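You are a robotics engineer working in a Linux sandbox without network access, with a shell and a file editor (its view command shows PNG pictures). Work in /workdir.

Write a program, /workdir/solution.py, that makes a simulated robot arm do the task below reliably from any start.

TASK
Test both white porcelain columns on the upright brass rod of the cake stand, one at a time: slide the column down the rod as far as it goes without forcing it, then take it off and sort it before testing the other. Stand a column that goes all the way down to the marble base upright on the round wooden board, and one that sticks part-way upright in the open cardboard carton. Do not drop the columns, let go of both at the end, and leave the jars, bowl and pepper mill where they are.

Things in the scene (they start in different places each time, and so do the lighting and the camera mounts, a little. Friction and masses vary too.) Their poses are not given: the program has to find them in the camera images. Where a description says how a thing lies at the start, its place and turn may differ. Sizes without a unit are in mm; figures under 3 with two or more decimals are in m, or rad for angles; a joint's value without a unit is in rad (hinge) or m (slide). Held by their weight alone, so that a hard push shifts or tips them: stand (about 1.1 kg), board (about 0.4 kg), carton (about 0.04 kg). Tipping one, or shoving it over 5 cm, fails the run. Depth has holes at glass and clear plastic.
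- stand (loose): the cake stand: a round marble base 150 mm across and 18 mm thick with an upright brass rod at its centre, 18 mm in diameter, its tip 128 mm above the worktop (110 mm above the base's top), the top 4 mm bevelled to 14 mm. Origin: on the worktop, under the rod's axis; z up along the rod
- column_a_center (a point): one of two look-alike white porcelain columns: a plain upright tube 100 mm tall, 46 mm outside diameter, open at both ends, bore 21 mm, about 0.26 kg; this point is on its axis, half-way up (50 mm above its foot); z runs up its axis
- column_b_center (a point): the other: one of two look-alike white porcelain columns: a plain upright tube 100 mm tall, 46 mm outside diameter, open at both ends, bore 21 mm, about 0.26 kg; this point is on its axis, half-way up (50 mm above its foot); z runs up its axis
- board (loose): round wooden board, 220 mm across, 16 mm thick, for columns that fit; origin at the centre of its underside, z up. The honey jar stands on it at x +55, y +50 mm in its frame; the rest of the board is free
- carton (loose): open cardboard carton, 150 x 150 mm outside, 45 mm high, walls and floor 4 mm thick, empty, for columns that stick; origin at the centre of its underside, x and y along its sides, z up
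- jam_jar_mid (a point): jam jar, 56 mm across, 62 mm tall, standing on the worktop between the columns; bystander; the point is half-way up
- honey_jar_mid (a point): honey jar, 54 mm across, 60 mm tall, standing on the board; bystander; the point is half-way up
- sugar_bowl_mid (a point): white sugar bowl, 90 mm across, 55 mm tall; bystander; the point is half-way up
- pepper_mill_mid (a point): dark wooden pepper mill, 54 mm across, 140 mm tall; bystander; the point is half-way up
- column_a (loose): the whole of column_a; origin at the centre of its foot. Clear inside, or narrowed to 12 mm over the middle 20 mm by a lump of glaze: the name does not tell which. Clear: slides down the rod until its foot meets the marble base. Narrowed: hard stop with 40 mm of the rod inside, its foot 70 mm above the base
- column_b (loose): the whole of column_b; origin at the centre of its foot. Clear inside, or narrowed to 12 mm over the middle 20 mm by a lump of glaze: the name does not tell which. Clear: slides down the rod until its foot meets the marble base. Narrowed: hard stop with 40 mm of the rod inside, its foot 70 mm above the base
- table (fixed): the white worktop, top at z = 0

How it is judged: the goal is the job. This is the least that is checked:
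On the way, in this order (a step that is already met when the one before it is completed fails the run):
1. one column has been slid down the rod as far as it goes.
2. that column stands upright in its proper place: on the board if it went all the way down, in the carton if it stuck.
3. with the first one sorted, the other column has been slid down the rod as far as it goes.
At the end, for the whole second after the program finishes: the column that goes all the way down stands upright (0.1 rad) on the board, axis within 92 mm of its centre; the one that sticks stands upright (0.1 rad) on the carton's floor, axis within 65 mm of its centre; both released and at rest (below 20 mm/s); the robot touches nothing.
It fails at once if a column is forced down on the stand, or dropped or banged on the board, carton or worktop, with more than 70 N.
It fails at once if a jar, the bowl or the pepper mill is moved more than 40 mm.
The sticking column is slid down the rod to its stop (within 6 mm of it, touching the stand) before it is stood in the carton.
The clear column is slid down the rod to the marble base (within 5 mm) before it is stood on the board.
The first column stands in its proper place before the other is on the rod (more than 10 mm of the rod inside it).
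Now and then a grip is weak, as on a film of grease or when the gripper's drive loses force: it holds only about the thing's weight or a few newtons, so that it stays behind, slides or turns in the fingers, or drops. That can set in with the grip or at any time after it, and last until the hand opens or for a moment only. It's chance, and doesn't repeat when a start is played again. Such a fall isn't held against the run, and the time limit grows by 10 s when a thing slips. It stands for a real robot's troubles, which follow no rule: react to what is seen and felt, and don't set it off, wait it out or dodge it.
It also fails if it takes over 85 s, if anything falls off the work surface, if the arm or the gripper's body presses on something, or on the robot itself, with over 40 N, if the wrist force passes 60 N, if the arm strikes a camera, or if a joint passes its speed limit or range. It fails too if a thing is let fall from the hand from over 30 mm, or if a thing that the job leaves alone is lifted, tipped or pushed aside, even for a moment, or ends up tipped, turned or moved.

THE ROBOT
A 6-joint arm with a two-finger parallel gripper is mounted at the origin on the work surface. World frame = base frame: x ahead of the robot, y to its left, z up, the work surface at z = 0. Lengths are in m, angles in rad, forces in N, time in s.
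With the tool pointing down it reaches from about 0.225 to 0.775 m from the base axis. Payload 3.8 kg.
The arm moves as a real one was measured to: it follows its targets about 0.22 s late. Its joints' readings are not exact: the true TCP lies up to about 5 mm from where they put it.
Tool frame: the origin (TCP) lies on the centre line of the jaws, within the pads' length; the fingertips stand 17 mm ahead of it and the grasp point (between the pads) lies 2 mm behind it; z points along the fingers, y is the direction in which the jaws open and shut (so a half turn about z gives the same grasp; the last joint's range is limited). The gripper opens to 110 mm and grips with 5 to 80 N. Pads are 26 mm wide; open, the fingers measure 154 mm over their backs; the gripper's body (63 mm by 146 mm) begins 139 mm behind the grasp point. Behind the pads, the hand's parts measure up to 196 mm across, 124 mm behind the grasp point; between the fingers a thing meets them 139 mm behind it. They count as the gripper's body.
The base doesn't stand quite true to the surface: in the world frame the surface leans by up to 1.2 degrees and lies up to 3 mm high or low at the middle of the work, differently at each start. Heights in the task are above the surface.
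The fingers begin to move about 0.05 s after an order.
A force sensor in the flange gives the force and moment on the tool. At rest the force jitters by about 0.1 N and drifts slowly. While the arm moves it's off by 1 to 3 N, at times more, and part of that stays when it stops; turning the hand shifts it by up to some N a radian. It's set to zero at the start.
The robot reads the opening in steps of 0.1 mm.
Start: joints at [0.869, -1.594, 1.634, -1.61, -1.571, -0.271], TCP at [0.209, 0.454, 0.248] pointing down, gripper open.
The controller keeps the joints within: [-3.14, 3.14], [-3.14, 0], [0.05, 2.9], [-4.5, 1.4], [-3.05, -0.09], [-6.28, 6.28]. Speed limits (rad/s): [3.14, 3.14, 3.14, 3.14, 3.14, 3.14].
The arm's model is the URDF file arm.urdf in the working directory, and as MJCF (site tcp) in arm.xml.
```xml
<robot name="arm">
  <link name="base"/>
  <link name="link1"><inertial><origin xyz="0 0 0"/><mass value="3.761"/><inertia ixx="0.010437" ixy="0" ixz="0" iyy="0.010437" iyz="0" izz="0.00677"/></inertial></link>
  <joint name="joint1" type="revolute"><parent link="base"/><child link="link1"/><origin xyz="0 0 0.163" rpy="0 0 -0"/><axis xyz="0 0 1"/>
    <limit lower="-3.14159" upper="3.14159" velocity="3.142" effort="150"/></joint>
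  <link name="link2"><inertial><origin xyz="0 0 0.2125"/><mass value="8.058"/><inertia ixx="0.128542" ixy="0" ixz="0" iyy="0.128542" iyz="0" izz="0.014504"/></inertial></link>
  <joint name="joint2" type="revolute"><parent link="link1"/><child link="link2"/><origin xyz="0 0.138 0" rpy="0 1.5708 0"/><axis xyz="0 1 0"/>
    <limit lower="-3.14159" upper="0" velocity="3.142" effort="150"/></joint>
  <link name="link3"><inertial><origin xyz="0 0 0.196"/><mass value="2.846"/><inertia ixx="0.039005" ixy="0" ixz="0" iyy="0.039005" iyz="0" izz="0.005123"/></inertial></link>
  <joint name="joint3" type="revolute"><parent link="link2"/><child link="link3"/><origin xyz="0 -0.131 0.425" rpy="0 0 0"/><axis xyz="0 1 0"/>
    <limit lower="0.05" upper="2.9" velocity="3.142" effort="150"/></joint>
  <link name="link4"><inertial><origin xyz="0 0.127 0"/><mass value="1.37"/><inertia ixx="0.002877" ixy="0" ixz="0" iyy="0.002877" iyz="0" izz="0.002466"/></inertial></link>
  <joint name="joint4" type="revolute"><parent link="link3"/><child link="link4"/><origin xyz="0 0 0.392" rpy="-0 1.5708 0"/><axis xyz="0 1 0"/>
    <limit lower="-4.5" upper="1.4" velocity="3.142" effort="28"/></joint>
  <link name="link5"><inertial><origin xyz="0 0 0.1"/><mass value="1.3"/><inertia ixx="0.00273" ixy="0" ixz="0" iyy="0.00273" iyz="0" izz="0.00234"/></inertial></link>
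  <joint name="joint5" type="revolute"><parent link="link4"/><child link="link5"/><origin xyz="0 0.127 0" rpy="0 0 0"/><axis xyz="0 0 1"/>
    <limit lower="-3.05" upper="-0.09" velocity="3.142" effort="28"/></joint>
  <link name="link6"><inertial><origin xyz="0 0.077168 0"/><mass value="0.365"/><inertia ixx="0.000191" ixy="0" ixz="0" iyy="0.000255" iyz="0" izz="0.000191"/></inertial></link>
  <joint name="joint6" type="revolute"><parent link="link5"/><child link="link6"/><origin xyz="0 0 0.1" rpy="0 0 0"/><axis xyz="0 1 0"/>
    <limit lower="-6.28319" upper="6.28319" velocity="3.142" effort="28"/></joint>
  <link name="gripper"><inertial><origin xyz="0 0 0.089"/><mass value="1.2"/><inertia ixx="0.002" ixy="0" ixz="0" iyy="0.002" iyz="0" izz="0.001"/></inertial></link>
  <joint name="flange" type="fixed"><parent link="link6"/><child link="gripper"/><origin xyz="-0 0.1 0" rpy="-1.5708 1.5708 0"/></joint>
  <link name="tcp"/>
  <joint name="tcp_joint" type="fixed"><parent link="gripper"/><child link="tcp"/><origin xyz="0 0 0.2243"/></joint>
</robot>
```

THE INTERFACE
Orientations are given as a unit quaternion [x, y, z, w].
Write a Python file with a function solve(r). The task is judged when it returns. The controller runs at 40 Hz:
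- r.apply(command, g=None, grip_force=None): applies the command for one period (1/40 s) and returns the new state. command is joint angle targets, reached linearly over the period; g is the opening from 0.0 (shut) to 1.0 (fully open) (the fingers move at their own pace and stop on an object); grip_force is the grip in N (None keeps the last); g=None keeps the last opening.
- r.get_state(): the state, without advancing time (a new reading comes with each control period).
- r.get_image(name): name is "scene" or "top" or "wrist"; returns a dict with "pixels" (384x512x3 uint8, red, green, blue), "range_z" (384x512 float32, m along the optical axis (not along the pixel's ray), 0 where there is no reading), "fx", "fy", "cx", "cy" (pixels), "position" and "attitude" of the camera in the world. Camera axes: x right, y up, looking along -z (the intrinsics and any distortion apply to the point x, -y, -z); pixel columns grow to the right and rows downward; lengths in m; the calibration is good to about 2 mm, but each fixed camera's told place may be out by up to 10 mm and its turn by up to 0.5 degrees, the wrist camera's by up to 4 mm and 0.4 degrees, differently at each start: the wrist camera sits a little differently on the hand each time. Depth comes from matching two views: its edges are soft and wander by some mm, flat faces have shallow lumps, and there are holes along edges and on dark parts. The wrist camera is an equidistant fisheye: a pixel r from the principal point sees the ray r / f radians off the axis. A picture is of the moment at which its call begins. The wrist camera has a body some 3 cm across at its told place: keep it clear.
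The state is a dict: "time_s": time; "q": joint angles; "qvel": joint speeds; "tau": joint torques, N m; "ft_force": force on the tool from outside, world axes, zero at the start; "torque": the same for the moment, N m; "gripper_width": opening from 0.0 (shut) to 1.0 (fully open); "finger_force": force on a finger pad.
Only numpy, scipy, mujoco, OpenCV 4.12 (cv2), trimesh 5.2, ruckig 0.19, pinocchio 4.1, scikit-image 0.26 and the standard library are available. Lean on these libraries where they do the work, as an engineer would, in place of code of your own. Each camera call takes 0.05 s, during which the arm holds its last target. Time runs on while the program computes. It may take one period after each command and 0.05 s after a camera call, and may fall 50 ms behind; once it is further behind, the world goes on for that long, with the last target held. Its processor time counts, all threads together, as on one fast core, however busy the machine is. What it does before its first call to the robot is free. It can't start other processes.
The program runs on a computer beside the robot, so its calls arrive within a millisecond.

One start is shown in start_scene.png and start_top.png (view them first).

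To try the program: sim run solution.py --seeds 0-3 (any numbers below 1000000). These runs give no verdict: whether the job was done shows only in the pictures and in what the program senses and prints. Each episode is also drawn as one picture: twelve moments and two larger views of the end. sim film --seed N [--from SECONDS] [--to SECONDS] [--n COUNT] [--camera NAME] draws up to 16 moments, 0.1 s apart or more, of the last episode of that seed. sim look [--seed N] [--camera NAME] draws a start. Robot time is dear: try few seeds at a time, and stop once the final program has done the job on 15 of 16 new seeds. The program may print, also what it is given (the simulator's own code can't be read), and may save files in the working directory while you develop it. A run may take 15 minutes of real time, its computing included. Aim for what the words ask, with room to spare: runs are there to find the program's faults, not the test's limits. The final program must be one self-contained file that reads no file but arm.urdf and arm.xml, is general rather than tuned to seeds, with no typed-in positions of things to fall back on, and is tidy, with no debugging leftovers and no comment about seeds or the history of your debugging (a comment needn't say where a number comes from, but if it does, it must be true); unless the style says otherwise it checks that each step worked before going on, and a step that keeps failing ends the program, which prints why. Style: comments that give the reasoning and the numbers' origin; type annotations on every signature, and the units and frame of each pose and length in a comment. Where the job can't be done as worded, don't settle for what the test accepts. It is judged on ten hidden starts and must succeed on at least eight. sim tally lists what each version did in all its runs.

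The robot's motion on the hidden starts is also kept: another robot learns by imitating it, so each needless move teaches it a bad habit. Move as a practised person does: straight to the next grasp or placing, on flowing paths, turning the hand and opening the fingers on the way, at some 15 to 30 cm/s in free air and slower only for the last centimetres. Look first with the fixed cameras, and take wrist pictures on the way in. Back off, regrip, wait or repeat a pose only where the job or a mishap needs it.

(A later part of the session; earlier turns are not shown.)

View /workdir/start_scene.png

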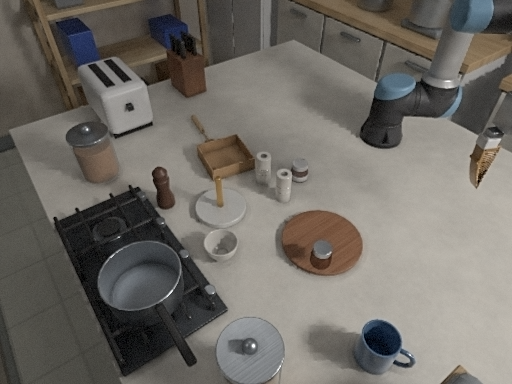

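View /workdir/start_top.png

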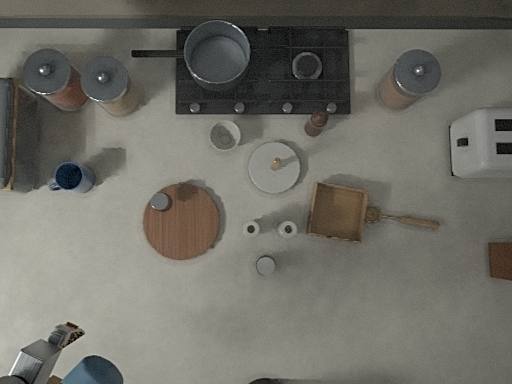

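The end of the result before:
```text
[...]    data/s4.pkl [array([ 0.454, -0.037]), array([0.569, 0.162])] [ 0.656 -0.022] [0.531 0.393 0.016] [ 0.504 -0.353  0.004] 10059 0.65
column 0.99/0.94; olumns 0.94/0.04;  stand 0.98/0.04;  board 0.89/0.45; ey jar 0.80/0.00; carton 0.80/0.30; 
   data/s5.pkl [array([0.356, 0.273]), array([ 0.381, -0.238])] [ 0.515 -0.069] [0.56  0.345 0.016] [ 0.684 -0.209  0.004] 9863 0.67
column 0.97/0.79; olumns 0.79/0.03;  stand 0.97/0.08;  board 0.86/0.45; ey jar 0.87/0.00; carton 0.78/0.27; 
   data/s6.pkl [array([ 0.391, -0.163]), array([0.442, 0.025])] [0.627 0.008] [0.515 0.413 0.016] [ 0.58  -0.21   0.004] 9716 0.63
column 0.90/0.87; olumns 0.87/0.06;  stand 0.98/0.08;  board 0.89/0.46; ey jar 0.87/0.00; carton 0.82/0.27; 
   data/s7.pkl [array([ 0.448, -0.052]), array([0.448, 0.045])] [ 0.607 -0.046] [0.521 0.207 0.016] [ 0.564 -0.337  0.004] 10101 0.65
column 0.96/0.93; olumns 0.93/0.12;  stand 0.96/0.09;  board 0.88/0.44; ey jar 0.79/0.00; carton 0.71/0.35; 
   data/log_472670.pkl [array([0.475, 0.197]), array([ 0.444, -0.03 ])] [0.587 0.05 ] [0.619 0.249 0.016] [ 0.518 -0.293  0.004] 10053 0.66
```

```bash
cd /workdir; cat > dev/run.sh <<'E'
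cat solution.py ${2:-/dev/null} dev/log.py > dev/cur.py; sim run dev/cur.py --seeds $1
E
cat > dev/t.py <<'E'
import pickle,sys;sys.path.insert(0,'dev')
from base import *
np.set_printoptions(precision=1,suppress=True,linewidth=200)
K=Kin();S,I=pickle.load(open('data/log_%s.pkl'%sys.argv[1],'rb'))
t=np.array([s[3]['time_s'] for s in S]);P=np.array([K.fk(s[3]['q'])[0] for s in S])*1e3;F=np.array([s[3]['ft_force'] for s in S])
print('gaps',[(round(float(a),2),round(float(b),3)) for a,b in zip(t,np.diff(t)) if b>.03])
v=np.r_[0,np.linalg.norm(np.diff(P,axis=0),axis=1)/np.diff(t)]
W=1800;img=np.full((900,W,3),255,'u1')
def pl(y,row,lo,hi,c):
    cv2.polylines(img,[np.c_[t/t[-1]*W,row*300+300-(np.clip(y,lo,hi)-lo)/(hi-lo)*300].astype('i4')],False,c,1,cv2.LINE_AA)
for k in range(int(t[-1])+1):cv2.line(img,(int(k/t[-1]*W),0),(int(k/t[-1]*W),900),(225,)*3);cv2.putText(img,str(k),(int(k/t[-1]*W),12),0,.4,0)
for y in range(0,900,50):cv2.line(img,(0,y),(W,y),(225,)*3 if y%300 else 0)
for n,s,im in I:cv2.circle(img,(int(s['time_s']/t[-1]*W),20),3,(0,0,255),-1)
pl(P[:,2],0,0,300,(255,0,0));pl(v,0,0,300,(0,150,0))
for k in range(3):pl(F[:,k],1,-15,15,[(0,0,255),(0,150,0),(255,0,0)][k])
pl([s[3]['gripper_width']*110 for s in S],2,0,120,(255,0,0));pl([s[3]['finger_force'] for s in S],2,0,120,(0,0,255))
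cv2.imwrite('dev/t.png',img)
Wr=[cv2.putText(im['pixels'][...,::-1].copy(),'%.2f'%s['time_s'],(5,25),0,.8,(0,0,255),2) for n,s,im in I[3:]][-30:]
Wr+=[Wr[0]*0]*(-len(Wr)%5);cv2.imwrite('dev/w.png',cv2.resize(np.vstack([np.hstack(Wr[i:i+5]) for i in range(0,len(Wr),5)]),None,fx=.7,fy=.7,interpolation=cv2.INTER_AREA))
if len(sys.argv)>2:
  for (c,g,f,s),p in zip(S,P):
    if float(sys.argv[2])<s['time_s']<float(sys.argv[3]):print('%.3f'%s['time_s'],K.fk(c)[0]*1e3,p,s['ft_force'],'%.1f %.1f'%(s['gripper_width']*110,s['finger_force']))
E
sh dev/run.sh 0-1
```

```text
seed 0: ran (5.42 s, 0.22 s of it while the program computed)
  peaks (forces smoothed over 0.04 s; joint_speed as a share of its limit): {'wrist_N': 13.83, 'joint_speed': 0.2}
  printed:
    Stopped: there is no room for the fingers beside the column.
    LOG /workdir/data/log_475239.pkl t=4.1
seed 1: ran (7.81 s, 0.18 s of it while the program computed)
  peaks (forces smoothed over 0.04 s; joint_speed as a share of its limit): {'wrist_N': 22.12, 'joint_speed': 0.32}
  printed:
    Column 1, 1.9 s: it is not where it was expected.
    Column 1, 4.2 s: it is not where the fingers had it.
    Column 1, 5.0 s: it is not where the fingers had it.
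    Column 1, 5.6 s: the hand met something in its way.
    Column 1, 6.4 s: it is not where the fingers had it.
    Stopped: column 1 is not sorted after 5 attempts.
    LOG /workdir/data/log_472670.pkl t=6.5
seed 0 drawn, picture: /workdir/pics/film_11_0.png
seed 1 drawn, picture: /workdir/pics/film_11_1.png
2 run
```

```bash
cd /workdir; cat > dev/replay.py <<'E'
import pickle,sys,time;sys.path.insert(0,'.')
from solution import *
np.set_printoptions(precision=4,suppress=True,linewidth=200)
class R:
    def get_state(s):return s.s
def load(k):
    S,I=pickle.load(open('data/log_%s.pkl'%k,'rb'));d={n:im for n,s,im in I[:3]};r=R();r.s=I[2][1]
    arm=Arm(r,mujoco.MjModel.from_xml_path('arm.xml'),measure_level(d));cam=WristCamera(arm,d['wrist']);L=Layout(HeightMap(d['top'],arm.level))
    return S,I,arm,cam,L
if __name__=='__main__':
    S,I,arm,cam,L=load(sys.argv[1]);print(cam.mount_error,arm.floor,L.columns,L.rod)
    for n,s,im in I[3:]:
        if n!='wrist':continue
        arm.state=s;t=time.process_time();w,c=cam.points_in(im);t1=time.process_time()
        p=arm.tool()[0];g=min(L.columns,key=lambda c:span(c.centre,p));f=fit_tube(w,g)
        r,a=tube_coordinates(w,g);r2,_=tube_coordinates(c,g)
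        print(s['time_s'],arm.floor,p,len(w),len(c),(r<.038).sum(),(r2<.038).sum(),f,t1-t,time.process_time()-t1)
E
python3 dev/replay.py 475239;python3 dev/replay.py 472670; python3 dev/t.py 475239 3.3 4.2; python3 dev/t.py 472670
```

View /workdir/dev/w.png

```text
[ 0.0051 -0.0041  0.    ] 0.0068557784678610345 [Tube(centre=array([ 0.4319, -0.1107,  0.05  ]), axis=array([0., 0., 1.])), Tube(centre=array([0.4744, 0.128 , 0.05  ]), axis=array([0., 0., 1.]))] [0.5926 0.025 ]
2.0667 0.008285143942880241 [0.4213 0.1956 0.2556] 4991 3953 1259 17 Tube(centre=array([0.4702, 0.1276, 0.0493]), axis=array([-0.0032,  0.009 ,  1.    ])) 0.032735559999999886 0.03262256000000008
3.9667 0.007773589571329564 [0.4705 0.1277 0.0557] 5539 4621 5102 775 Tube(centre=array([0.4696, 0.1304, 0.0493]), axis=array([-0.0003, -0.0013,  1.    ])) 0.047489850000000056 0.03249374999999999
[ 0.0002 -0.0021  0.    ] 0.010350931312603673 [Tube(centre=array([0.4754, 0.1974, 0.05  ]), axis=array([0., 0., 1.])), Tube(centre=array([ 0.4442, -0.0297,  0.05  ]), axis=array([0., 0., 1.]))] [0.5871 0.0502]
1.8583 0.01105017465353314 [0.4162 0.2554 0.2606] 7418 2443 1178 0 None 0.033947629999999895 0.03341692000000007
2.3083 0.011417335888504077 [0.4714 0.2016 0.2601] 9378 4045 2303 463 Tube(centre=array([0.4774, 0.19  , 0.0497]), axis=array([0.0052, 0.0002, 1.    ])) 0.04572255999999997 0.03208418999999996
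2.8083 0.011337872140006866 [0.4765 0.1954 0.232 ] 6882 3885 2446 352 Tube(centre=array([0.4785, 0.1905, 0.0497]), axis=array([-0.0007,  0.0021,  1.    ])) 0.03296787999999995 0.031407830000000025
4.2083 0.011352903342104925 [0.4787 0.1905 0.0555] 10415 1974 5412 534 None 0.033204259999999985 0.03177787000000021
4.4333 0.011395545418024594 [0.4786 0.1905 0.0551] 11146 2474 6021 571 Tube(centre=array([0.4827, 0.194 , 0.0498]), axis=array([-0.0052, -0.0002,  1.    ])) 0.04551248000000019 0.032009379999999865
5.0083 0.011389366855038274 [0.4821 0.1934 0.0549] 10399 2179 5439 541 None 0.03291220000000017 0.03139847000000007
5.8083 0.011431191563421816 [0.4823 0.1751 0.0533] 12416 2858 3817 0 Tube(centre=array([0.4859, 0.1793, 0.0498]), axis=array([ 0.0018, -0.0005,  1.    ])) 0.04559371000000034 0.04653177999999958
6.3583 0.011446362636374795 [0.4853 0.1787 0.0548] 11581 2522 3689 11 None 0.04723891999999985 0.03506308999999996
gaps [(2.07, 0.075)]
3.317 [470.6 126.6  80.5] [471.6 126.  119.2] [ 3.8 -2.5  0.2] 74.0 0.0
3.342 [470.6 126.6  76.3] [471.6 126.1 114.5] [ 3.4 -2.3 -0.2] 74.0 0.0
3.367 [470.6 126.7  72.6] [471.6 126.2 109.7] [ 3.3 -2.9 -0.1] 74.0 0.0
3.392 [470.6 126.7  69.4] [471.5 126.2 105.1] [ 2.8 -1.9  0.1] 74.0 0.0
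3.417 [470.6 126.7  66.9] [471.5 126.3 100.4] [ 2.9 -2.  -0.2] 74.0 0.0
3.442 [470.6 126.8  64.9] [471.4 126.3  96. ] [ 3.1 -1.7  0.4] 74.0 0.0
3.467 [470.6 126.8  63.6] [471.3 126.4  91.6] [ 2.9 -1.  -0.2] 74.0 0.0
3.492 [470.6 126.8  62.7] [471.2 126.4  87.6] [ 3.1 -1.  -1. ] 74.0 0.0
3.517 [470.6 126.8  62.3] [471.1 126.5  83.8] [ 3.6 -1.4 -1.3] 74.0 0.0
3.542 [470.6 126.8  62.1] [471.  126.5  80.3] [ 3.7 -1.8 -1.8] 74.0 0.0
3.567 [470.6 126.8  62. ] [470.9 126.6  77.2] [ 3.3 -2.5 -0.9] 74.0 0.0
3.592 [470.6 126.8  62. ] [470.9 126.6  74.6] [ 3.6 -1.2 -1.2] 74.0 0.0
3.617 [470.6 126.8  62. ] [470.8 126.7  72.3] [ 3.3 -2.4 -1.9] 74.0 0.0
3.642 [470.6 126.8  62. ] [470.7 126.7  70.4] [ 3.4 -2.1 -1.7] 74.0 0.0
3.667 [470.6 126.8  62. ] [470.6 126.7  68.8] [ 3.3 -1.6 -0.7] 74.0 0.0
3.692 [470.6 126.8  62. ] [470.6 126.7  67.5] [ 3.2 -1.7 -0.6] 74.0 0.0
3.717 [470.6 126.8  62. ] [470.6 126.7  66.4] [ 3.4 -1.7 -1. ] 74.0 0.0
3.742 [470.6 126.8  62. ] [470.6 126.7  65.6] [ 3.2 -1.6 -0.7] 74.0 0.0
3.767 [470.6 126.8  62. ] [470.6 126.8  64.9] [ 3.5 -1.9 -0.4] 74.0 0.0
3.792 [470.6 126.8  62. ] [470.6 126.8  64.3] [ 3.5 -2.  -0.2] 74.0 0.0
3.817 [470.6 126.8  62. ] [470.5 126.8  63.8] [ 4.  -2.  -0.1] 71.0 0.0
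3.842 [470.6 126.8  62. ] [470.5 126.8  63.4] [ 3.4 -2.1 -0.1] 65.0 0.0
3.867 [470.6 126.8  62. ] [470.6 126.8  63.2] [ 3.4 -2.1 -0.2] 57.1 0.0
3.892 [470.6 126.8  62. ] [470.6 126.7  63. ] [ 5.4 -6.   1.3] 48.2 1.0
3.917 [470.6 126.8  62. ] [470.6 126.8  62.8] [ 1.6 -0.3  7. ] 43.5 40.0
3.942 [470.6 126.8  62. ] [470.8 126.8  62.8] [ 0.6 -0.8  9. ] 43.5 40.0
3.967 [470.6 126.8  62. ] [470.8 126.9  62.8] [ 0.7 -1.2  9.7] 43.5 40.0
gaps [(1.86, 0.075), (2.31, 0.075), (2.81, 0.075), (4.21, 0.075), (4.43, 0.075), (5.01, 0.075), (5.81, 0.075)]
```

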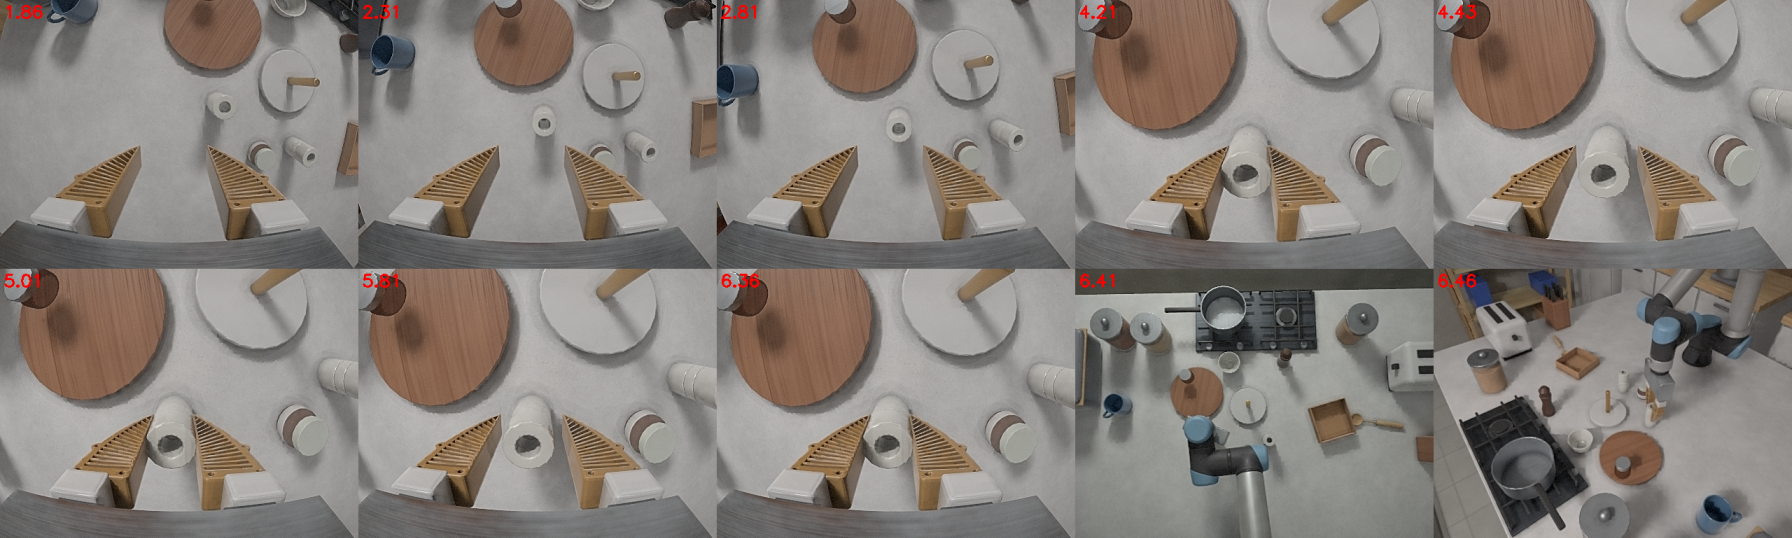

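```bash
cd /workdir; python3 - <<'E'
s=open('solution.py').read()
def rep(a,b):
    global s
    assert s.count(a)==1,a
    s=s.replace(a,b)
rep("""        x, y, z = ((point_cloud(image, self.rays)[0] - position) @ axes).T  # m, tool frame
""","""        points = point_cloud(image, self.rays)[0] @ arm.level
        x, y, z = ((points - position) @ axes).T  # m, tool frame
""")
rep("""        obstacles = obstacles[(span(obstacles, foot) < 0.13) & (obstacles[:, 2] > 0.025)]
""","""        distance = span(obstacles, foot)  # what is nearer than 30 mm is the rod, between the jaws
        obstacles = obstacles[(distance > 0.03) & (distance < 0.13) & (obstacles[:, 2] > 0.025)]
""")
rep("arm.arrive(0.004)  # the jaws take longer to shut than the hand needs for the rest","arm.arrive()")
open('solution.py','w').write(s)
E
cat > dev/d.py <<'E'
import sys;sys.path.insert(0,'dev')
from replay import *
import solution
ls=solution.least_squares
def L2(*a,**k):
    f=ls(*a,**k);print('    ',f.nfev,f.status,f.x*1e3,np.mean(abs(f.fun)<2));return f
solution.least_squares=L2
for k in('472670','475239'):
    S,I,arm,cam,L=load(k);print(cam.mount_error,arm.floor)
    f=L.fixtures;print(f[(span(f,arm.lead)<.15)])
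    print('tall',f[f[:,2]>.15][::30])
    for n,s,im in I[3:]:
        if n!='wrist':continue
        arm.state=s;w,c=cam.points_in(im);p=arm.tool()[0];g=min(L.columns,key=lambda c:span(c.centre,p));print(s['time_s']);print(fit_tube(w,g))
E
python3 dev/d.py
```

```text
[0.0019 0.0024 0.    ] 0.01044102495297844
[[0.076  0.396  0.0278]
 [0.092  0.4    0.0228]
 [0.096  0.404  0.0111]
 [0.1    0.392  0.0515]
 [0.104  0.396  0.045 ]
 [0.104  0.556  0.0739]
 [0.104  0.56   0.0378]
 [0.104  0.564  0.0115]
 [0.108  0.404  0.0261]
 [0.108  0.56   0.0158]
 [0.112  0.396  0.0515]
 [0.112  0.544  0.102 ]
 [0.116  0.4    0.0497]
 [0.116  0.404  0.0407]
 [0.116  0.548  0.031 ]
 [0.12   0.408  0.041 ]
 [0.12   0.54   0.0595]
 [0.12   0.552  0.0119]
 [0.124  0.528  0.1418]
 [0.124  0.54   0.0472]
 [0.124  0.548  0.0153]
 [0.124  0.58   0.0274]
 [0.128  0.408  0.0549]
 [0.128  0.412  0.0494]
 [0.128  0.42   0.0365]
 [0.128  0.58   0.0242]
 [0.132  0.424  0.0355]
 [0.132  0.528  0.0751]
 [0.132  0.536  0.166 ]
 [0.132  0.584  0.0124]
 [0.136  0.424  0.0396]
 [0.136  0.44   0.0202]
 [0.136  0.516  0.1805]
 [0.136  0.528  0.0289]
 [0.136  0.568  0.0484]
 [0.136  0.58   0.0213]
 [0.14   0.372  0.1379]
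 [0.14   0.424  0.0435]
 [0.14   0.428  0.0462]
 [0.14   0.44   0.0231]
 [0.14   0.448  0.0144]
 [0.14   0.5    0.1996]
 [0.14   0.508  0.1261]
 [0.14   0.516  0.1903]
 [0.14   0.52   0.0873]
 [0.14   0.524  0.0486]
 [0.14   0.528  0.0281]
 [0.14   0.58   0.0183]
 [0.144  0.452  0.0196]
 [0.144  0.492  0.2133]
 [0.144  0.496  0.2162]
 [0.144  0.504  0.2106]
 [0.148  0.44   0.0465]
 [0.148  0.456  0.0245]
 [0.148  0.516  0.0394]
 [0.148  0.568  0.0412]
 [0.148  0.576  0.0162]
 [0.152  0.364  0.1783]
 [0.152  0.46   0.0248]
 [0.152  0.496  0.1544]
 [0.152  0.512  0.0469]
 [0.152  0.52   0.0136]
 [0.152  0.544  0.1092]
 [0.152  0.572  0.0248]
 [0.156  0.468  0.0204]
 [0.156  0.476  0.0159]
 [0.156  0.48   0.0137]
 [0.156  0.504  0.0573]
 [0.156  0.508  0.0148]
 [0.16   0.38   0.1693]
 [0.16   0.384  0.1554]
 [0.16   0.436  0.0697]
 [0.16   0.444  0.0656]
 [0.16   0.48   0.0268]
 [0.16   0.488  0.0251]
 [0.16   0.5    0.0134]
 [0.16   0.572  0.018 ]
 [0.164  0.388  0.1587]
 [0.164  0.448  0.068 ]
 [0.164  0.46   0.0537]
 [0.164  0.488  0.0358]
 [0.164  0.492  0.0424]
 [0.168  0.384  0.1722]
 [0.168  0.468  0.2138]
 [0.168  0.516  0.1839]
 [0.168  0.56   0.0322]
 [0.172  0.544  0.0183]
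 [0.172  0.548  0.026 ]
 [0.176  0.404  0.1533]
 [0.176  0.548  0.0461]
 [0.18   0.408  0.1608]
 [0.18   0.42   0.1435]
 [0.18   0.428  0.1343]
 [0.18   0.54   0.0264]
 [0.184  0.528  0.0173]
 [0.184  0.532  0.0224]
 [0.188  0.52   0.0187]
 [0.192  0.516  0.0114]
 [0.2    0.508  0.0212]
 [0.204  0.508  0.0164]
 [0.208  0.508  0.025 ]
 [0.212  0.512  0.0233]
 [0.216  0.512  0.0317]
 [0.22   0.512  0.033 ]
 [0.22   0.524  0.0119]
 [0.22   0.596  0.0301]
 [0.224  0.52   0.0297]
 [0.224  0.596  0.0256]
 [0.228  0.532  0.0113]
 [0.228  0.592  0.0315]
 [0.228  0.596  0.0172]
 [0.232  0.516  0.0464]
 [0.232  0.532  0.0208]
 [0.232  0.54   0.0187]
 [0.232  0.588  0.019 ]
 [0.236  0.544  0.0158]
 [0.236  0.564  0.0381]
 [0.236  0.568  0.0125]
 [0.236  0.572  0.0397]
 [0.236  0.58   0.0477]
 [0.24   0.528  0.0509]
 [0.24   0.536  0.0487]
 [0.24   0.548  0.0315]
 [0.24   0.552  0.0138]
 [0.24   0.56   0.0261]
 [0.24   0.568  0.0582]
 [0.244  0.544  0.0471]
 [0.244  0.548  0.1112]
 [0.248  0.54   0.1173]
 [0.256  0.524  0.1689]
 [0.26   0.512  0.1884]]
tall [[ 0.132   0.536   0.166 ]
 [ 0.604   0.684   0.1566]
 [ 0.632  -0.616   0.1604]
 [ 0.636  -0.58    0.1739]
 [ 0.64   -0.556   0.18  ]
 [ 0.644  -0.54    0.1647]
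 [ 0.648   0.672   0.1589]
 [ 0.656  -0.624   0.1855]
 [ 0.66   -0.624   0.1823]
 [ 0.664  -0.616   0.1852]
 [ 0.668  -0.604   0.184 ]
 [ 0.672  -0.592   0.1856]
 [ 0.676  -0.588   0.1909]
 [ 0.68   -0.576   0.1872]
 [ 0.684  -0.568   0.1874]
 [ 0.688  -0.564   0.1861]
 [ 0.692  -0.56    0.1843]
 [ 0.696  -0.552   0.1852]
 [ 0.7    -0.548   0.1846]
 [ 0.704  -0.548   0.1885]
 [ 0.708  -0.552   0.1888]
 [ 0.712  -0.548   0.1884]
 [ 0.716  -0.552   0.1907]
 [ 0.72   -0.56    0.1855]
 [ 0.724  -0.572   0.1823]
 [ 0.728  -0.576   0.1837]
 [ 0.732  -0.576   0.1899]
 [ 0.736  -0.568   0.1827]
 [ 0.74   -0.56    0.1862]
 [ 0.744  -0.568   0.1858]
 [ 0.748  -0.568   0.1885]
 [ 0.752  -0.58    0.1899]
 [ 0.756  -0.588   0.187 ]
 [ 0.76   -0.596   0.1857]
 [ 0.764  -0.612   0.1861]
 [ 0.768  -0.616   0.1888]
 [ 0.772  -0.624   0.1901]
 [ 0.772   0.688   0.1651]
 [ 0.776   0.676   0.1652]
 [ 0.78   -0.532   0.1629]
 [ 0.784  -0.544   0.1808]
 [ 0.788  -0.552   0.1777]
 [ 0.792  -0.56    0.1758]
 [ 0.8    -0.612   0.1601]
 [ 0.812   0.676   0.1632]
 [ 0.82    0.452   0.1536]
 [ 0.824   0.688   0.1671]
 [ 0.832   0.396   0.1631]
 [ 0.836  -0.384   0.1621]
 [ 0.836   0.556   0.1592]
 [ 0.84    0.384   0.1681]
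 [ 0.84    0.568   0.1613]
 [ 0.844   0.38    0.1593]
 [ 0.844   0.556   0.164 ]
 [ 0.848  -0.384   0.1702]
 [ 0.848   0.464   0.1664]
 [ 0.852  -0.428   0.1614]
 [ 0.852   0.404   0.1601]
 [ 0.852   0.576   0.1626]
 [ 0.856  -0.376   0.1645]
 [ 0.856   0.46    0.165 ]
 [ 0.856   0.62    0.165 ]
 [ 0.86   -0.348   0.1632]
 [ 0.86    0.48    0.1626]
 [ 0.86    0.68    0.1644]
 [ 0.864   0.372   0.1596]
 [ 0.864   0.528   0.1591]
 [ 0.868  -0.44    0.1617]
 [ 0.868   0.384   0.1614]
 [ 0.868   0.536   0.1659]
 [ 0.872  -0.448   0.1523]
 [ 0.872   0.368   0.1592]
 [ 0.872   0.492   0.1599]
 [ 0.872   0.684   0.1591]
 [ 0.876  -0.34    0.161 ]
 [ 0.876   0.472   0.1629]
 [ 0.876   0.62    0.1618]
 [ 0.88   -0.352   0.1654]
 [ 0.88    0.476   0.1627]
 [ 0.88    0.624   0.1625]
 [ 0.884  -0.344   0.1629]
 [ 0.884   0.476   0.1617]
 [ 0.884   0.624   0.1636]
 [ 0.888  -0.344   0.1634]
 [ 0.888   0.472   0.1637]
 [ 0.888   0.628   0.1619]
 [ 0.892  -0.344   0.1617]
 [ 0.892   0.476   0.1579]
 [ 0.892   0.636   0.1615]
 [ 0.896   0.376   0.163 ]
 [ 0.896   0.528   0.1636]]
1.8583
     6 2 [-0.3231 -0.1408 -0.1402 -4.2435 -1.989 ] 0.9675
     6 2 [-0.5122 -0.3326 -2.1002  1.3691  0.3535] 0.5925
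None
2.3083
     7 2 [  4.0895 -11.304   -1.2081  -0.4848  -0.5336] 0.9875
     5 2 [ 0.0106 -0.4783 -1.2086  0.9353  0.1956] 0.9575
Tube(centre=array([0.4796, 0.1857, 0.0496]), axis=array([0.0069, 0.009 , 0.9999]))
2.8083
     6 2 [  4.4808 -11.6111  -1.1705   0.1638   0.0256] 0.9925
     6 2 [ 0.0589  0.1056 -1.1011 -0.1972  0.0215] 0.97
Tube(centre=array([0.48  , 0.1859, 0.0497]), axis=array([-0.0001, -0.0007,  1.    ]))
4.2083
     8 2 [ 6.6026 -8.539  -0.9841 -0.0915  0.0476] 0.9825
     5 2 [ 0.0002  0.0589 -0.9703  0.2358  0.0968] 0.9875
Tube(centre=array([0.482 , 0.189 , 0.0498]), axis=array([0.001 , 0.0029, 1.    ]))
4.4333
     8 2 [ 7.0078 -8.368  -0.9362  0.0226  0.2632] 0.99
     5 2 [ 0.1021  0.1098 -0.8711  0.0517 -0.0038] 0.985
Tube(centre=array([0.4825, 0.1892, 0.0499]), axis=array([-0.0053,  0.0015,  1.    ]))
5.0083
     9 2 [ 8.9332 -5.0323 -0.9443  0.0137  0.1357] 0.985
     4 2 [ 0.0658  0.1003 -0.8273 -0.1182 -0.0447] 0.9875
Tube(centre=array([0.4844, 0.1925, 0.0499]), axis=array([-0.0036, -0.0021,  1.    ]))
5.8083
     14 2 [ 10.3866 -23.3545  -1.0176   0.2575   0.2038] 0.97
     4 2 [-0.0846  0.3169 -0.8878 -0.2665  0.2614] 0.995
Tube(centre=array([0.4857, 0.1744, 0.0498]), axis=array([ 0.0011, -0.0002,  1.    ]))
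6.3583
     12 2 [ 12.4377 -20.054   -1.0654  -0.1019   0.1519] 0.98
     6 2 [-0.0043  0.3411 -0.9326  0.0535  0.0174] 0.98
Tube(centre=array([0.4879, 0.1777, 0.0498]), axis=array([-0.0027, -0.001 ,  1.    ]))
[ 0.0023 -0.0014  0.    ] 0.006899665080761369
[[0.088  0.42   0.0223]
 [0.092  0.416  0.0334]
 [0.096  0.42   0.0233]
 [0.096  0.424  0.0117]
 [0.108  0.416  0.0431]
 [0.108  0.42   0.0291]
 [0.108  0.424  0.0144]
 [0.116  0.392  0.1231]
 [0.116  0.424  0.0258]
 [0.12   0.428  0.0209]
 [0.12   0.432  0.0111]
 [0.12   0.576  0.0674]
 [0.124  0.432  0.0163]
 [0.124  0.576  0.0583]
 [0.128  0.432  0.0255]
 [0.128  0.564  0.1004]
 [0.128  0.572  0.0531]
 [0.132  0.44   0.0115]
 [0.132  0.568  0.0536]
 [0.132  0.572  0.0385]
 [0.136  0.44   0.0185]
 [0.136  0.548  0.1373]
 [0.136  0.568  0.0201]
 [0.136  0.572  0.0291]
 [0.144  0.448  0.0142]
 [0.144  0.452  0.0145]
 [0.144  0.536  0.151 ]
 [0.144  0.54   0.1355]
 [0.144  0.564  0.0292]
 [0.148  0.36   0.2109]
 [0.148  0.432  0.0529]
 [0.148  0.44   0.039 ]
 [0.148  0.556  0.037 ]
 [0.148  0.56   0.0208]
 [0.148  0.592  0.0215]
 [0.152  0.452  0.0243]
 [0.152  0.516  0.2008]
 [0.152  0.52   0.208 ]
 [0.152  0.524  0.1835]
 [0.152  0.588  0.0124]
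 [0.156  0.436  0.0596]
 [0.156  0.452  0.0369]
 [0.156  0.536  0.101 ]
 [0.156  0.548  0.0383]
 [0.156  0.552  0.0148]
 [0.156  0.576  0.0507]
 [0.156  0.584  0.0338]
 [0.16   0.424  0.0891]
 [0.16   0.468  0.0161]
 [0.16   0.528  0.1238]
 [0.16   0.532  0.1032]
 [0.16   0.548  0.0119]
 [0.16   0.552  0.0131]
 [0.16   0.584  0.0182]
 [0.164  0.432  0.0773]
 [0.164  0.476  0.0157]
 [0.164  0.48   0.0121]
 [0.164  0.524  0.1142]
 [0.168  0.404  0.1343]
 [0.168  0.48   0.0206]
 [0.168  0.492  0.0127]
 [0.168  0.52   0.016 ]
 [0.168  0.524  0.0997]
 [0.168  0.528  0.0155]
 [0.168  0.532  0.0135]
 [0.168  0.58   0.0195]
 [0.172  0.488  0.0278]
 [0.172  0.528  0.0164]
 [0.172  0.576  0.0172]
 [0.176  0.42   0.1233]
 [0.176  0.472  0.0533]
 [0.176  0.504  0.1526]
 [0.176  0.508  0.1415]
 [0.176  0.572  0.0407]
 [0.18   0.396  0.1621]
 [0.18   0.564  0.0141]
 [0.18   0.568  0.0168]
 [0.18   0.572  0.0358]
 [0.184  0.396  0.1751]
 [0.184  0.552  0.0135]
 [0.184  0.556  0.0136]
 [0.188  0.548  0.012 ]
 [0.192  0.392  0.1962]
 [0.192  0.54   0.0228]
 [0.192  0.544  0.0356]
 [0.196  0.528  0.0222]
 [0.196  0.536  0.0173]
 [0.2    0.52   0.0136]
 [0.2    0.524  0.0284]
 [0.204  0.516  0.0348]
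 [0.204  0.52   0.0207]
 [0.208  0.508  0.0213]
 [0.208  0.512  0.0259]
 [0.22   0.512  0.011 ]
 [0.22   0.516  0.0116]
 [0.228  0.52   0.016 ]
 [0.232  0.52   0.0206]
 [0.236  0.52   0.0281]
 [0.236  0.528  0.0151]
 [0.244  0.528  0.0338]
 [0.244  0.596  0.0174]
 [0.248  0.448  0.1989]
 [0.248  0.532  0.0297]
 [0.248  0.54   0.0145]
 [0.248  0.572  0.0268]
 [0.248  0.576  0.0241]
 [0.248  0.58   0.021 ]
 [0.248  0.584  0.0184]
 [0.248  0.592  0.0132]
 [0.248  0.596  0.0112]
 [0.252  0.548  0.013 ]
 [0.252  0.568  0.0298]
 [0.256  0.436  0.212 ]
 [0.256  0.552  0.0282]
 [0.256  0.56   0.0521]
 [0.256  0.568  0.0189]
 [0.26   0.544  0.0491]
 [0.26   0.548  0.051 ]]
tall [[ 0.144   0.536   0.151 ]
 [ 0.636  -0.576   0.1739]
 [ 0.644  -0.604   0.1784]
 [ 0.648  -0.564   0.1826]
 [ 0.656  -0.612   0.1837]
 [ 0.66   -0.576   0.1857]
 [ 0.664  -0.544   0.181 ]
 [ 0.672  -0.596   0.1865]
 [ 0.676  -0.556   0.1805]
 [ 0.684  -0.6     0.1891]
 [ 0.688  -0.564   0.1851]
 [ 0.692   0.66    0.1521]
 [ 0.7    -0.592   0.1885]
 [ 0.704  -0.56    0.1841]
 [ 0.712  -0.616   0.1856]
 [ 0.716  -0.588   0.1897]
 [ 0.72   -0.556   0.1841]
 [ 0.728  -0.612   0.1863]
 [ 0.732  -0.588   0.1878]
 [ 0.736  -0.564   0.1809]
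 [ 0.74   -0.544   0.1718]
 [ 0.744   0.664   0.1522]
 [ 0.752  -0.608   0.1866]
 [ 0.756  -0.584   0.1878]
 [ 0.76   -0.56    0.1813]
 [ 0.764  -0.536   0.1647]
 [ 0.768   0.664   0.1539]
 [ 0.776  -0.612   0.1845]
 [ 0.78   -0.596   0.1868]
 [ 0.784  -0.572   0.1822]
 [ 0.788  -0.548   0.1768]
 [ 0.796  -0.632   0.1769]
 [ 0.804  -0.644   0.1604]
 [ 0.828   0.408   0.1633]
 [ 0.836   0.384   0.1611]
 [ 0.84    0.38    0.1598]
 [ 0.844  -0.396   0.1599]
 [ 0.844   0.556   0.1578]
 [ 0.848   0.4     0.1579]
 [ 0.852  -0.428   0.1632]
 [ 0.852   0.42    0.1627]
 [ 0.852   0.668   0.1561]
 [ 0.856   0.396   0.1631]
 [ 0.856   0.572   0.1629]
 [ 0.86   -0.36    0.1646]
 [ 0.86    0.472   0.1633]
 [ 0.864  -0.424   0.1601]
 [ 0.864   0.404   0.162 ]
 [ 0.864   0.568   0.1599]
 [ 0.868  -0.388   0.1638]
 [ 0.868   0.432   0.162 ]
 [ 0.868   0.588   0.1607]
 [ 0.872  -0.38    0.1624]
 [ 0.872   0.44    0.1612]
 [ 0.872   0.6     0.1623]
 [ 0.876  -0.364   0.1593]
 [ 0.876   0.452   0.1592]
 [ 0.876   0.604   0.1628]
 [ 0.88   -0.364   0.1626]
 [ 0.88    0.448   0.1636]
 [ 0.88    0.6     0.1591]
 [ 0.884  -0.368   0.1597]
 [ 0.884   0.444   0.1594]
 [ 0.884   0.6     0.1654]
 [ 0.888  -0.372   0.1595]
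 [ 0.888   0.44    0.1702]
 [ 0.888   0.588   0.1602]
 [ 0.892  -0.388   0.1741]
 [ 0.892   0.432   0.175 ]
 [ 0.892   0.58    0.1712]
 [ 0.896  -0.388   0.1861]
 [ 0.896   0.424   0.175 ]
 [ 0.896   0.584   0.1684]]
2.0667
     5 2 [-4.5686 -4.2016 -1.0535  0.3119  0.3384] 0.9725
     5 2 [-0.0814 -0.0527 -1.092   0.1398  0.1762] 0.945
Tube(centre=array([0.4697, 0.1238, 0.0493]), axis=array([-0.0032,  0.009 ,  1.    ]))
3.9667
     5 2 [-5.7667 -1.5761 -0.9483 -0.1089  0.0598] 0.99
     5 2 [ 0.0844  0.0751 -0.9435  0.1307 -0.1179] 0.9875
Tube(centre=array([0.4687, 0.1265, 0.0493]), axis=array([-0.0036,  0.0004,  1.    ]))
```

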